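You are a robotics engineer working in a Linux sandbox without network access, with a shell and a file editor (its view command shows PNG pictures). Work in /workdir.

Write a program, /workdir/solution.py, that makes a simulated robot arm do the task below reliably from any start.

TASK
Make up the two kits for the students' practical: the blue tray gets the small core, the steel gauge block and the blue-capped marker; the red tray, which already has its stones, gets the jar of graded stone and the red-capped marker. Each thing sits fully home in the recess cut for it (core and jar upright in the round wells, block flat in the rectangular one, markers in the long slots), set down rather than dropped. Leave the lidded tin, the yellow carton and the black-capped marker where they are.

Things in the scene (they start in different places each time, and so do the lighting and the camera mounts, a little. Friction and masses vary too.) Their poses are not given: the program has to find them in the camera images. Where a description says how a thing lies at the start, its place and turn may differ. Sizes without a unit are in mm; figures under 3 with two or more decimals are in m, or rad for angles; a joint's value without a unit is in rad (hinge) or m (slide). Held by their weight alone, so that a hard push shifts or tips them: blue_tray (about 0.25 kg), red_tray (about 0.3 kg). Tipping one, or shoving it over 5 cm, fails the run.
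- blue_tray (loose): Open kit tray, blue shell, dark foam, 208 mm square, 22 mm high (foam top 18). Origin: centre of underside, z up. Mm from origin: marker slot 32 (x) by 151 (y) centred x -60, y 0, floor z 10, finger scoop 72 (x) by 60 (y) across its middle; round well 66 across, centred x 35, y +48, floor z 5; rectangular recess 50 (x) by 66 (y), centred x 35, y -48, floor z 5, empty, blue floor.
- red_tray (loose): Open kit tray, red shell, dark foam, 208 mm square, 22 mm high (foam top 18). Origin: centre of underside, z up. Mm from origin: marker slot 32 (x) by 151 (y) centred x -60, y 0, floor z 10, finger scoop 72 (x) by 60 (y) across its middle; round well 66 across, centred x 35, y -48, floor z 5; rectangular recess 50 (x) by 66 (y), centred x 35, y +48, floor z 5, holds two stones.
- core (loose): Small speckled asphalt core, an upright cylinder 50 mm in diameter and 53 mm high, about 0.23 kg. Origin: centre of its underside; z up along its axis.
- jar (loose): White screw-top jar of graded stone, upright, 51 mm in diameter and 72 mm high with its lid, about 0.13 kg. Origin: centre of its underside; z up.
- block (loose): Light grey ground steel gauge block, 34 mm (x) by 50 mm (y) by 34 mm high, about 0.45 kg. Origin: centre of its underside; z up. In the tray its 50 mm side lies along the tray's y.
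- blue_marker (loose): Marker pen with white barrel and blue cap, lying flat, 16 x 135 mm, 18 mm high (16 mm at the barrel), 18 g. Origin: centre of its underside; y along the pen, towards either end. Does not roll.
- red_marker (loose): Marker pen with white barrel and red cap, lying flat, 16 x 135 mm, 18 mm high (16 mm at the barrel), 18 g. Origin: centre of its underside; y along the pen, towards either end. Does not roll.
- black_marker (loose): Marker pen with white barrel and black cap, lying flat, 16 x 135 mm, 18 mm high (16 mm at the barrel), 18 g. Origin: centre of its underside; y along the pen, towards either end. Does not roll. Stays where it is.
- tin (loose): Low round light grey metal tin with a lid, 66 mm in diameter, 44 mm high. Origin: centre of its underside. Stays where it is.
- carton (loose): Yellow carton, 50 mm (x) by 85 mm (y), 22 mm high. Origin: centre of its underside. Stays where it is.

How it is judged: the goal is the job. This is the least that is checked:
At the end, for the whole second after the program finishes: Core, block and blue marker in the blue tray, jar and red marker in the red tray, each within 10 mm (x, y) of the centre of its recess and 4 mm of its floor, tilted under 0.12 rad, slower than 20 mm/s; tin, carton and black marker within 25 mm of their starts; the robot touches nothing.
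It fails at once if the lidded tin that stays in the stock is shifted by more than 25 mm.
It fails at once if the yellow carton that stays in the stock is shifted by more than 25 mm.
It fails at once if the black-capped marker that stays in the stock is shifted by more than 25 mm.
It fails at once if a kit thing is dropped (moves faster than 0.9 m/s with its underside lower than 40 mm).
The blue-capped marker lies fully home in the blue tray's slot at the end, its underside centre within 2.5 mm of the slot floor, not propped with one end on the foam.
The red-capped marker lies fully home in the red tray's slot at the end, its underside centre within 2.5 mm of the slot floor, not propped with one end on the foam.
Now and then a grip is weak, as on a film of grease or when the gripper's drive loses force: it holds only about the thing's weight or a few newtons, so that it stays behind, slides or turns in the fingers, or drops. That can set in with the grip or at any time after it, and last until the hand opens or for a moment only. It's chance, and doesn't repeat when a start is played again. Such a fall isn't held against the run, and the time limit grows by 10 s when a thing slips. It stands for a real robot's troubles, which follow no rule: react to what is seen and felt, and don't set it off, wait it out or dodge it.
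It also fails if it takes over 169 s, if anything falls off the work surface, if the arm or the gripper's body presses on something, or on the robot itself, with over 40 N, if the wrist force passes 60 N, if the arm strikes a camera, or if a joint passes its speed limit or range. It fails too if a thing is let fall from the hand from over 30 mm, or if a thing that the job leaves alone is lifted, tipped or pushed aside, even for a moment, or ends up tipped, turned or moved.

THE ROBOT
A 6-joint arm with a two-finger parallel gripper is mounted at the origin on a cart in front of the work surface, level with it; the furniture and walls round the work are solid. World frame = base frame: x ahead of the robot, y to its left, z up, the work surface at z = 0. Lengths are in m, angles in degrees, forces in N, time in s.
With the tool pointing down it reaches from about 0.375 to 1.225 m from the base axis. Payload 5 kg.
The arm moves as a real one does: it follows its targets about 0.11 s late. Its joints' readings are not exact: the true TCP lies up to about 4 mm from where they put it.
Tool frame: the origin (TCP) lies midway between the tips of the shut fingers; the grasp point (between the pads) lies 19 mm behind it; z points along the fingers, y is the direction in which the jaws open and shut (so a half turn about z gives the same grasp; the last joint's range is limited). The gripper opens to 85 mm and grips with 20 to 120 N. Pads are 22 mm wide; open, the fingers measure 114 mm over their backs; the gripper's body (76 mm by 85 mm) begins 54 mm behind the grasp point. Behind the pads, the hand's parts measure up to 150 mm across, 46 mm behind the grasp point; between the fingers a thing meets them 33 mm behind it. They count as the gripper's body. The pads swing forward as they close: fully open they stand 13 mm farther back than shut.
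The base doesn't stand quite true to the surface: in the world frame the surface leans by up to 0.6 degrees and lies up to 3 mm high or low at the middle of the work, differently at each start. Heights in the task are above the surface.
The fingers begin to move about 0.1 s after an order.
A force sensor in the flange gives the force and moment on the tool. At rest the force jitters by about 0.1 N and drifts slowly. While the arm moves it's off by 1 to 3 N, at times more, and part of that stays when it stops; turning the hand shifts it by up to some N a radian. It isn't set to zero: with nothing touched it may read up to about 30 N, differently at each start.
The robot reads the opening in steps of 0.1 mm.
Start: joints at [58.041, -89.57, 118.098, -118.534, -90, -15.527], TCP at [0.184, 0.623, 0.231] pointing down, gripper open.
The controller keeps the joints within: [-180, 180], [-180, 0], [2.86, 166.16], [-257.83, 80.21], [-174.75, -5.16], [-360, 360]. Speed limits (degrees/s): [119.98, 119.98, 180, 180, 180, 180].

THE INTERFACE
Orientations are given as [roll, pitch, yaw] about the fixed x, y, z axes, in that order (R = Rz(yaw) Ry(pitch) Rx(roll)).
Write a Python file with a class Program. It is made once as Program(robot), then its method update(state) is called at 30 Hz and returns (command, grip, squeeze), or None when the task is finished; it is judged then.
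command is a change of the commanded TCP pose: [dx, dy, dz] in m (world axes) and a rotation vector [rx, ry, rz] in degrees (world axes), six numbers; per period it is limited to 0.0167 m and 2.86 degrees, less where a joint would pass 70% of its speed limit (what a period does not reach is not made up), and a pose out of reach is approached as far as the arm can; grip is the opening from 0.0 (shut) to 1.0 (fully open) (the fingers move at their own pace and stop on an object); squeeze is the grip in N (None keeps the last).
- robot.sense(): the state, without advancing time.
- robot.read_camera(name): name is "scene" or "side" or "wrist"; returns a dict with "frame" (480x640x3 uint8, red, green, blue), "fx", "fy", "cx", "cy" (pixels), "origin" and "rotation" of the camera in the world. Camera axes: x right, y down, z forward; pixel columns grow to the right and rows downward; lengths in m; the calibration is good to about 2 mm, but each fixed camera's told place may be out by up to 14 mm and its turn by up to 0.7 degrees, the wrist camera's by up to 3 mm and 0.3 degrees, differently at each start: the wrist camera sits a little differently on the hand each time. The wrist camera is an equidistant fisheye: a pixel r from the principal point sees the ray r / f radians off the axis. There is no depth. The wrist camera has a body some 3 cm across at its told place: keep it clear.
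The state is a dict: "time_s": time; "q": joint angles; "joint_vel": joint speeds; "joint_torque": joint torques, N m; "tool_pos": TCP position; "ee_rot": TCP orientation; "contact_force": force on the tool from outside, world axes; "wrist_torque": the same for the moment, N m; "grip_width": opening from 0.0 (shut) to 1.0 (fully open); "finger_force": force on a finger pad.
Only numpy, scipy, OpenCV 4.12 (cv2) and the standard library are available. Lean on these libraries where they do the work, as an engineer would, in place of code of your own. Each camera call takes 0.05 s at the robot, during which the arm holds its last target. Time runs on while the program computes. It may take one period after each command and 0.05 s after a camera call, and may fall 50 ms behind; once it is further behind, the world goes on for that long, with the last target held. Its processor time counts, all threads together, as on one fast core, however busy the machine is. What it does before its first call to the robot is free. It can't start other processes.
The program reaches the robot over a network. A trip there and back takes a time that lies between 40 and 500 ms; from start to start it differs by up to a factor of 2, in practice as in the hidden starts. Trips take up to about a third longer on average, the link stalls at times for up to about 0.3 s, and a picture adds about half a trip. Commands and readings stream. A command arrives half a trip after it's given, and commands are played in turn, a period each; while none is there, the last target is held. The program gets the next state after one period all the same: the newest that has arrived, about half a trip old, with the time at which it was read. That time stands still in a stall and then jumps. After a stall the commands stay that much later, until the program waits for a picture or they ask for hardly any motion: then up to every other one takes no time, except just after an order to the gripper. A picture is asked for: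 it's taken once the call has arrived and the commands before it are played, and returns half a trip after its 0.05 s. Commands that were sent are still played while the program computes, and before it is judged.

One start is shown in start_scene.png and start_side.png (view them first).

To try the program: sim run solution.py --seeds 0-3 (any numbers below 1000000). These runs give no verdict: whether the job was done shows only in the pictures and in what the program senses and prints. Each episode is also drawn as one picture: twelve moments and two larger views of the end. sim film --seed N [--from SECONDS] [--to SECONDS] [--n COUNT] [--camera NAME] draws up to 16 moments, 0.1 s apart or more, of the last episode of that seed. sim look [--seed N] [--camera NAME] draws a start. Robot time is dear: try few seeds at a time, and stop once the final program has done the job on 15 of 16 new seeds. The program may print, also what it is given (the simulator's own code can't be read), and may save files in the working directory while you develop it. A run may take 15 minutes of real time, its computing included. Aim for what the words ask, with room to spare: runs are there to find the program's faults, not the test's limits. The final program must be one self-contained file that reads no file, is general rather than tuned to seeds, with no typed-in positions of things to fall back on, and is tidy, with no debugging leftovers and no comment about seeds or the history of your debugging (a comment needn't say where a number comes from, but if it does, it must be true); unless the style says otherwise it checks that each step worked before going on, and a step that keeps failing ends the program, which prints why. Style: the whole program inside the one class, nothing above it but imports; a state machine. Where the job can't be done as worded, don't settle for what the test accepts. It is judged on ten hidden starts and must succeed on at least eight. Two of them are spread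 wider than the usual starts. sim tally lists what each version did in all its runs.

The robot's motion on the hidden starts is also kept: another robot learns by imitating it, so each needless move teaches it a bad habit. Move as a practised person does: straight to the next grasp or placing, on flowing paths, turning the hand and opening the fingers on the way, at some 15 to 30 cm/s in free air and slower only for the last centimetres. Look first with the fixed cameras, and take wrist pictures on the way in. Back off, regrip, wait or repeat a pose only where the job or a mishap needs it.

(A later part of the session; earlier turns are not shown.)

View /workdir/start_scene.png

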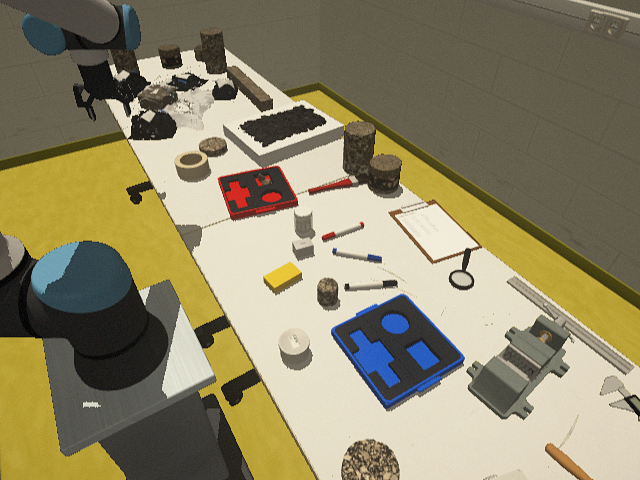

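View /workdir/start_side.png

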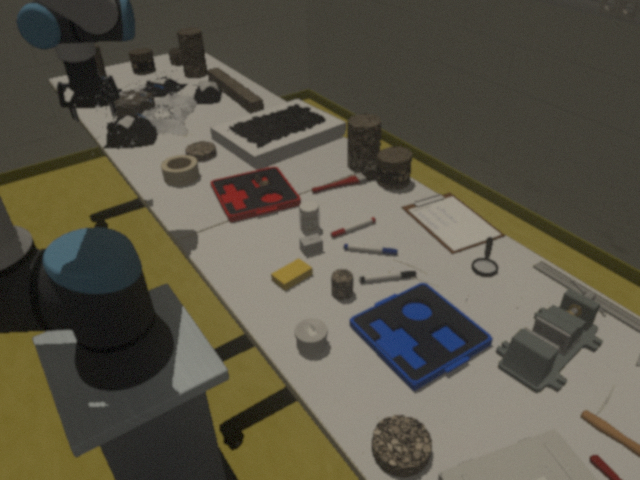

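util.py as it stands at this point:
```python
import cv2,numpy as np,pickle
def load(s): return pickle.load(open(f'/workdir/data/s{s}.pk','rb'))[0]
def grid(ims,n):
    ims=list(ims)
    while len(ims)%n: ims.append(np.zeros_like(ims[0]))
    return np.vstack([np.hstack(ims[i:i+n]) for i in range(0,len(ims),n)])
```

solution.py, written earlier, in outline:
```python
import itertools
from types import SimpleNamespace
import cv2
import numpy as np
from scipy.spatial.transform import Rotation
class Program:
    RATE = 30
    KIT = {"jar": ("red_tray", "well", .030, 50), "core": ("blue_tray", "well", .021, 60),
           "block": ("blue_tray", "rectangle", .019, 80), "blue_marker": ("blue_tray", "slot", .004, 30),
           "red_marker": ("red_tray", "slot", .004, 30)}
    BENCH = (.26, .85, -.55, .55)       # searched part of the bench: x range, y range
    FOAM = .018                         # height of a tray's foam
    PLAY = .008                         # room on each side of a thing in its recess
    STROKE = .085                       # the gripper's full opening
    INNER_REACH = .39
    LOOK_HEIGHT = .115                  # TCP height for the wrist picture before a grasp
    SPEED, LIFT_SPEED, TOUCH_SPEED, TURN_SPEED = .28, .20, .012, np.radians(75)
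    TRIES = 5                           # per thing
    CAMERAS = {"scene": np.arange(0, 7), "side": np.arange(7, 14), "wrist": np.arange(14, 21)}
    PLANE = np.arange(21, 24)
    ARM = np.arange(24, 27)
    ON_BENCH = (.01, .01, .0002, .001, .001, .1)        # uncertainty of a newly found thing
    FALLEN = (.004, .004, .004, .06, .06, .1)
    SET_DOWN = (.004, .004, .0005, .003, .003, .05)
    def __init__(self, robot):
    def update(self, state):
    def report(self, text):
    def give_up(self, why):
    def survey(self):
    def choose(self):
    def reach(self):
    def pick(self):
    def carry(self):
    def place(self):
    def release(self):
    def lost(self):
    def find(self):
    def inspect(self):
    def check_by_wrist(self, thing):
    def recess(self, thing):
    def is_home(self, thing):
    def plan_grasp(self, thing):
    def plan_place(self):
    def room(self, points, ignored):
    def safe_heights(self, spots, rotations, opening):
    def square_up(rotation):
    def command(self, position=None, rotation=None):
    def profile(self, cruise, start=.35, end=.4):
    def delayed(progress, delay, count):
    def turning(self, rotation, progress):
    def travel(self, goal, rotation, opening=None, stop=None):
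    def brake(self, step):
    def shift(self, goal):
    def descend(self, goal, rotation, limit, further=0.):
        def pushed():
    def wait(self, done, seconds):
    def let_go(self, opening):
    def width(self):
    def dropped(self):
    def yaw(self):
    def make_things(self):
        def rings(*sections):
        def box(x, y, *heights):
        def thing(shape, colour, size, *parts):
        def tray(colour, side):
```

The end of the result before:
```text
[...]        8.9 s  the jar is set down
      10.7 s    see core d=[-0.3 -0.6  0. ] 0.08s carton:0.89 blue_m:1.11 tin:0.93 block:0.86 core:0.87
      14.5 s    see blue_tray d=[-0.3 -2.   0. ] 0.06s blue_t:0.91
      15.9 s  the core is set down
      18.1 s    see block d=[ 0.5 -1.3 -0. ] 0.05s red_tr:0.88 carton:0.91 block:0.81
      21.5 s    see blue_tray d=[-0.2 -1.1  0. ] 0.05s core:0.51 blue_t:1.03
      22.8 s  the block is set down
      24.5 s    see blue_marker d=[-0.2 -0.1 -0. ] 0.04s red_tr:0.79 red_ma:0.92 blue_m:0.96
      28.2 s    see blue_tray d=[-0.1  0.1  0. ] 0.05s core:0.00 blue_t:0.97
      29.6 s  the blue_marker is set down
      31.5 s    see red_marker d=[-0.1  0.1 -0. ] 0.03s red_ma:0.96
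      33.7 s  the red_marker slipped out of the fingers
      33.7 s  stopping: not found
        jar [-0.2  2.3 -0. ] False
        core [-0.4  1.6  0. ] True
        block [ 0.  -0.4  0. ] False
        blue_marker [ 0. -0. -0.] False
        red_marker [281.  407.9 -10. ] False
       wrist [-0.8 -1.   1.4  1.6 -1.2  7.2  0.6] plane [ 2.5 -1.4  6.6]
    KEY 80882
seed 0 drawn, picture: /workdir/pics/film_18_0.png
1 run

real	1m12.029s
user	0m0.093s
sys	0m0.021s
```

```bash
cd /workdir; cat > show.py <<'E'
import sys,pickle,cv2,numpy as np
from solution import Program
from util import grid
class Fake:
    def read_camera(s,n): return s.e['shot']
    def sense(s): return s.e['state']
def restore(e,key='before'):
    r=Fake(); r.e=e; P=Program(r)
    import copy
    for k,v in copy.deepcopy(e.get(key,e['before'])).items(): setattr(P,k,v)
    P.state=e['state']
    return P
def draw(e):
    P=restore(e,'after'); x=P.x.copy(); v=P.look(e['name']); P.x=x
    im=e['shot']['frame'][...,::-1].copy(); im=np.clip(im*1.2,0,255).astype('uint8')
    cs,_=cv2.findContours(v.blind,cv2.RETR_LIST,cv2.CHAIN_APPROX_SIMPLE); cv2.drawContours(im,cs,-1,(255,100,0),1)
    for t in P.things.values():
        if t.known: r,p=P.pose(t); col=(0,255,0)
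        elif P.load and t is P.thing and e['name']=='wrist': r,p=v.tool_rotation@P.load.rotation,v.tool_position+v.tool_rotation@P.load.offset; col=(255,0,255)
        else: continue
        a,b=P.outline(t,(v.origin-p)@r)
        for q in P.project(v,a@r.T+p): cv2.circle(im,(int(round(q.real)),int(round(q.imag))),1,col,-1)
    cv2.putText(im,'%s %.1f'%(e['phase'],e['state']['time_s']),(5,470),0,.6,(0,255,255),1)
    return im
def L(s): return pickle.load(open(f'data/r{s}.pk','rb'))
if __name__=='__main__':
    shots,log=L(sys.argv[1])
    t0,t1=(float(a) for a in sys.argv[2:4]) if len(sys.argv)>2 else (0,1e9)
    cv2.imwrite('m.png',grid([draw(e) for e in shots[3:] if t0<e['state']['time_s']<t1][:12],3))
E
python3 show.py 0; cat > tr.py <<'E'
import sys,numpy as np
from show import L
shots,log=L(sys.argv[1]); a,b=map(float,sys.argv[2:4]); st=int(sys.argv[4]) if len(sys.argv)>4 else 1
np.set_printoptions(precision=1,suppress=True,linewidth=200)
for l in [l for l in log if a<l['time_s']<b][::st]:
    print('%.2f %-7s'%(l['time_s'],l['phase']),l['tool_pos']*1e3,'cz %.1f'%(l['cmd'][2]*1e3),l['contact_force'],'w %.1f/%.0f f %.1f'%(l['grip_width']*85,l['opening']*1e3,l['finger_force']))
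E
python3 tr.py 0 21.9 23; python3 tr.py 0 28.9 29.7;  python3 tr.py 0 32.2 34
```

View /workdir/m.png

```text
21.93 place   [521.7 269.8  46. ] cz 28.7 [  7.7   2.4 -14.2] w 48.0/0 f 82.8
21.97 place   [521.5 269.8  42.8] cz 27.7 [  6.9   2.7 -15.6] w 48.0/0 f 82.8
22.00 place   [521.5 269.8  39.7] cz 27.1 [  7.3   2.4 -15.4] w 48.0/0 f 82.8
22.03 place   [521.5 269.8  36.9] cz 26.7 [  7.3   2.7 -15.3] w 48.0/0 f 82.8
22.07 place   [521.4 269.7  34.4] cz 26.3 [  8.3   1.9 -15.2] w 48.0/0 f 82.8
22.10 place   [521.4 269.7  32.3] cz 25.9 [  7.5   1.7 -15.6] w 48.0/0 f 82.8
22.13 place   [521.4 269.7  30.5] cz 25.5 [  7.6   2.  -16.5] w 48.0/0 f 82.8
22.17 place   [521.3 269.7  29.1] cz 25.1 [  7.4   2.2 -16.2] w 48.0/0 f 82.8
22.20 place   [521.3 269.7  28. ] cz 24.7 [  7.6   2.4 -16.4] w 48.0/0 f 82.8
22.23 place   [521.3 269.7  27.3] cz 24.3 [  6.9   2.4 -15.5] w 48.0/0 f 82.8
22.27 place   [521.4 269.7  26.7] cz 23.9 [  7.4   2.6 -15.4] w 48.0/0 f 82.8
22.30 place   [521.4 269.7  26.2] cz 23.5 [  7.7   2.6 -15.6] w 48.0/0 f 82.8
22.33 place   [521.4 269.7  25.8] cz 23.1 [  8.    2.6 -15.4] w 48.0/0 f 82.8
22.37 place   [521.5 269.7  25.4] cz 22.7 [  7.6   3.2 -15.2] w 48.0/0 f 82.8
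22.40 place   [521.5 269.7  25. ] cz 22.9 [2.8 0.6 1. ] w 48.0/0 f 84.8
22.43 place   [521.9 269.8  24.9] cz 24.0 [2.2 0.7 7.1] w 48.0/0 f 85.5
22.47 place   [522.2 269.9  24.9] cz 24.9 [-0.3 -0.3 14.3] w 48.0/0 f 86.4
22.50 place   [522.5 270.   24.8] cz 25.0 [-1.8 -0.9 22.2] w 48.0/0 f 87.3
22.53 release [522.9 270.   24.7] cz 25.0 [-3.6 -1.2 29.7] w 48.0/64 f 88.2
22.57 release [523.1 270.1  24.7] cz 25.0 [-3.5 -1.5 30.3] w 48.0/64 f 88.3
22.60 release [523.2 270.1  24.8] cz 25.0 [ 1.9  0.9 15.9] w 48.0/64 f 86.6
22.63 release [523.  270.1  25. ] cz 25.0 [10.3  2.9 -6.5] w 48.0/64 f 83.9
22.67 release [522.6 270.   25.1] cz 25.0 [  8.7   2.  -10.1] w 48.0/64 f 83.5
22.70 release [522.2 269.9  25.1] cz 25.0 [  8.6   2.5 -12. ] w 48.0/64 f 83.3
22.73 release [521.9 269.9  25.1] cz 25.0 [  8.3   2.6 -12.4] w 48.0/64 f 83.2
22.77 release [521.7 269.8  25. ] cz 25.0 [  7.2   2.1 -12.2] w 51.5/64 f 0.0
22.80 release [521.6 269.8  25. ] cz 25.0 [  7.8   2.6 -12.3] w 56.1/64 f 0.0
22.83 reach   [521.5 269.8  25. ] cz 25.1 [  8.1   2.7 -11.8] w 61.0/64 f 0.0
22.87 reach   [521.5 269.8  25.1] cz 25.7 [  8.4   2.8 -12.1] w 63.8/64 f 0.0
22.90 reach   [521.5 269.8  25.1] cz 27.3 [  7.9   2.4 -12.2] w 64.2/64 f 0.0
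22.93 reach   [521.6 269.8  25.1] cz 30.1 [  7.9   2.8 -12.3] w 64.2/64 f 0.0
22.97 reach   [521.5 269.8  25.1] cz 34.2 [  7.7   2.1 -12.3] w 64.2/64 f 0.0
28.92 place   [440.6 340.   21.3] cz 18.3 [  3.5   7.1 -12.3] w 15.5/0 f 30.7
28.95 place   [440.6 340.1  20.8] cz 17.9 [  3.8   7.4 -12. ] w 15.5/0 f 30.7
28.98 place   [440.6 340.   20.3] cz 17.5 [  3.8   7.3 -12.2] w 15.5/0 f 30.7
29.02 place   [440.7 340.1  19.9] cz 17.1 [  3.9   7.7 -11.6] w 15.5/0 f 30.7
29.05 place   [440.6 340.1  19.5] cz 16.7 [  3.3   7.6 -12.2] w 15.5/0 f 30.7
29.08 place   [440.6 340.1  19.1] cz 16.3 [  3.5   7.3 -11.9] w 15.5/0 f 30.7
29.12 place   [440.7 340.1  18.7] cz 16.3 [  3.9   7.2 -12. ] w 15.5/0 f 30.7
29.15 place   [440.7 340.1  18.3] cz 16.3 [  3.8   6.9 -12.2] w 15.5/0 f 30.7
29.18 place   [440.7 340.1  17.9] cz 16.3 [  3.2   7.3 -12.3] w 15.5/0 f 30.7
29.22 place   [440.7 340.1  17.5] cz 16.4 [-2.5  2.9  8.4] w 15.5/0 f 33.5
29.25 place   [441.1 340.2  17.5] cz 16.9 [-4.3  2.2 15.8] w 15.5/0 f 34.4
29.28 place   [441.4 340.2  17.4] cz 17.5 [-5.1  0.9 20. ] w 15.5/0 f 34.9
29.32 place   [441.6 340.3  17.4] cz 17.5 [-5.4  0.8 22.3] w 15.5/0 f 35.1
29.35 release [441.7 340.3  17.5] cz 17.5 [-5.4  0.9 23. ] w 15.5/25 f 35.1
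29.38 release [441.7 340.4  17.5] cz 17.5 [-4.8  0.8 20.1] w 15.5/25 f 34.9
29.42 release [441.7 340.4  17.5] cz 17.5 [0.4 3.7 8.8] w 15.5/25 f 33.4
29.45 release [441.6 340.3  17.6] cz 17.5 [ 5.3  7.9 -7.6] w 15.5/25 f 31.3
29.48 release [441.4 340.3  17.6] cz 17.5 [ 4.7  7.8 -9.4] w 15.5/25 f 31.1
29.52 release [441.2 340.3  17.7] cz 17.5 [  3.7   8.1 -10.2] w 15.5/25 f 31.0
29.55 release [441.  340.2  17.7] cz 17.5 [  3.7   8.  -10.8] w 15.5/25 f 31.0
29.58 release [440.9 340.2  17.6] cz 17.5 [  3.    7.8 -12.2] w 19.1/25 f 0.0
29.62 reach   [440.8 340.2  17.6] cz 17.6 [  3.    7.7 -12.5] w 23.9/25 f 0.0
29.65 reach   [440.7 340.1  17.6] cz 18.2 [  3.6   7.6 -12.9] w 25.3/25 f 0.0
29.68 reach   [440.7 340.1  17.5] cz 19.8 [  3.6   7.6 -12.6] w 25.5/25 f 0.0
32.22 pick    [690.9 198.1  52.6] cz 19.7 [  7.9   2.8 -12.5] w 38.0/38 f 0.0
32.25 pick    [690.8 198.1  46.9] cz 16.8 [  8.5   2.8 -13.3] w 38.0/38 f 0.0
32.28 pick    [690.8 198.1  41.5] cz 14.4 [  7.9   3.  -13.1] w 38.0/38 f 0.0
32.32 pick    [690.7 198.1  36.5] cz 12.4 [  7.9   2.  -13.6] w 38.0/38 f 0.0
32.35 pick    [690.7 198.1  31.8] cz 10.8 [  7.1   2.7 -13.1] w 38.0/38 f 0.0
32.38 pick    [690.7 198.1  27.7] cz 9.5 [  8.3   2.7 -12.7] w 38.0/38 f 0.0
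32.42 pick    [690.6 198.1  23.8] cz 8.6 [  7.3   2.7 -12.2] w 38.0/38 f 0.0
32.45 pick    [690.6 198.1  20.5] cz 8.0 [  7.3   2.8 -12.9] w 38.0/38 f 0.0
32.48 pick    [690.6 198.1  17.5] cz 7.6 [  7.5   3.3 -11.6] w 38.0/38 f 0.0
32.52 pick    [690.6 198.1  15.1] cz 7.4 [  7.6   2.7 -12.6] w 38.0/38 f 0.0
32.55 pick    [690.6 198.1  12.9] cz 7.3 [  7.8   2.6 -12.5] w 38.0/38 f 0.0
32.58 pick    [690.6 198.1  11.3] cz 7.3 [  7.9   2.9 -12.3] w 38.0/38 f 0.0
32.62 pick    [690.5 198.1  10. ] cz 7.3 [  7.5   2.1 -12. ] w 38.0/38 f 0.0
32.65 pick    [690.6 198.1   9. ] cz 7.3 [  7.8   2.1 -11.9] w 38.0/38 f 0.0
32.68 pick    [690.6 198.1   8.4] cz 7.3 [  7.5   2.7 -11.7] w 38.0/0 f 0.0
32.72 pick    [690.6 198.1   7.9] cz 7.3 [  7.6   3.1 -11.8] w 38.0/0 f 0.0
32.75 pick    [690.6 198.1   7.6] cz 7.3 [  7.9   2.9 -11.3] w 38.0/0 f 0.0
32.78 pick    [690.7 198.1   7.4] cz 7.3 [  7.3   2.7 -11.3] w 38.0/0 f 0.0
32.82 pick    [690.7 198.1   7.4] cz 7.3 [  7.5   3.  -11.4] w 38.0/0 f 0.0
32.85 pick    [690.7 198.1   7.4] cz 7.3 [  6.8   2.7 -11.4] w 38.0/0 f 0.0
32.88 pick    [690.7 198.1   7.3] cz 7.3 [  7.5   2.8 -11.3] w 38.0/0 f 0.0
32.92 pick    [690.7 198.1   7.4] cz 7.3 [  7.2   2.7 -11.6] w 34.4/0 f 0.0
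32.95 pick    [690.8 198.1   7.3] cz 7.3 [  7.5   3.  -11.7] w 29.7/0 f 0.0
32.98 pick    [690.8 198.1   7.3] cz 7.3 [  7.    3.  -11.3] w 24.8/0 f 0.0
33.02 pick    [690.7 198.1   7.4] cz 7.3 [  6.9   3.  -11.5] w 19.7/0 f 0.0
33.05 carry   [690.8 198.1   7.4] cz 7.4 [0.5 2.7 6. ] w 15.5/0 f 33.3
33.08 carry   [690.9 198.1   7.5] cz 8.1 [  7.5   2.5 -11.6] w 15.5/0 f 30.8
33.12 carry   [690.9 198.1   7.5] cz 9.7 [ 7.6  3.  -9.9] w 15.5/0 f 30.9
33.15 carry   [690.9 198.1   7.5] cz 12.6 [ 7.5  2.8 -9.6] w 15.5/0 f 31.0
33.18 carry   [690.8 198.1   7.4] cz 16.7 [ 7.3  3.1 -9.8] w 15.5/0 f 31.0
33.22 carry   [690.9 198.1   7.5] cz 21.5 [  7.9   3.  -10.5] w 15.5/0 f 30.9
33.25 carry   [690.8 198.1   7.6] cz 26.6 [  7.7   3.1 -12. ] w 15.5/0 f 30.8
33.28 carry   [690.6 198.1   7.9] cz 31.7 [  7.7   3.4 -12.8] w 16.0/0 f 13.1
33.32 carry   [690.6 198.1   9. ] cz 36.5 [  8.2   2.7 -13. ] w 16.3/0 f 4.2
33.35 carry   [690.4 198.1  11. ] cz 40.6 [  8.7   2.3 -13.7] w 16.3/0 f 1.5
33.38 carry   [690.4 198.1  13.8] cz 43.8 [  6.9   2.9 -13.7] w 16.3/0 f 0.6
33.42 carry   [690.4 198.1  17.5] cz 46.0 [  7.3   2.3 -13.4] w 16.3/0 f 0.4
33.45 carry   [690.5 198.1  21.9] cz 47.2 [  7.3   3.9 -13.2] w 16.3/0 f 0.1
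33.48 carry   [690.6 198.1  26.5] cz 47.7 [  7.8   3.9 -12.5] w 15.1/0 f 0.0
33.52 carry   [690.7 198.1  31.2] cz 47.7 [  7.1   2.7 -12. ] w 11.3/0 f 0.0
33.55 carry   [690.8 198.1  35.6] cz 47.8 [  7.8   2.3 -11.9] w 6.0/0 f 0.0
33.58 carry   [690.9 198.   39.5] cz 47.8 [  7.7   2.9 -11.4] w 1.1/0 f 0.0
33.62 carry   [690.8 197.7  42.6] cz 47.8 [  8.5   4.1 -11.8] w 0.1/0 f 0.0
33.65 carry   [690.5 197.   44.8] cz 47.9 [  9.1   3.8 -11.2] w 0.0/0 f 0.0
33.68 carry   [689.7 195.5  46.3] cz 47.9 [  8.7   3.6 -11. ] w 0.0/0 f 0.0
33.72 failed  [688.6 193.5  47.1] cz 47.9 [  8.    3.5 -12.1] w 0.0/0 f 0.0
```

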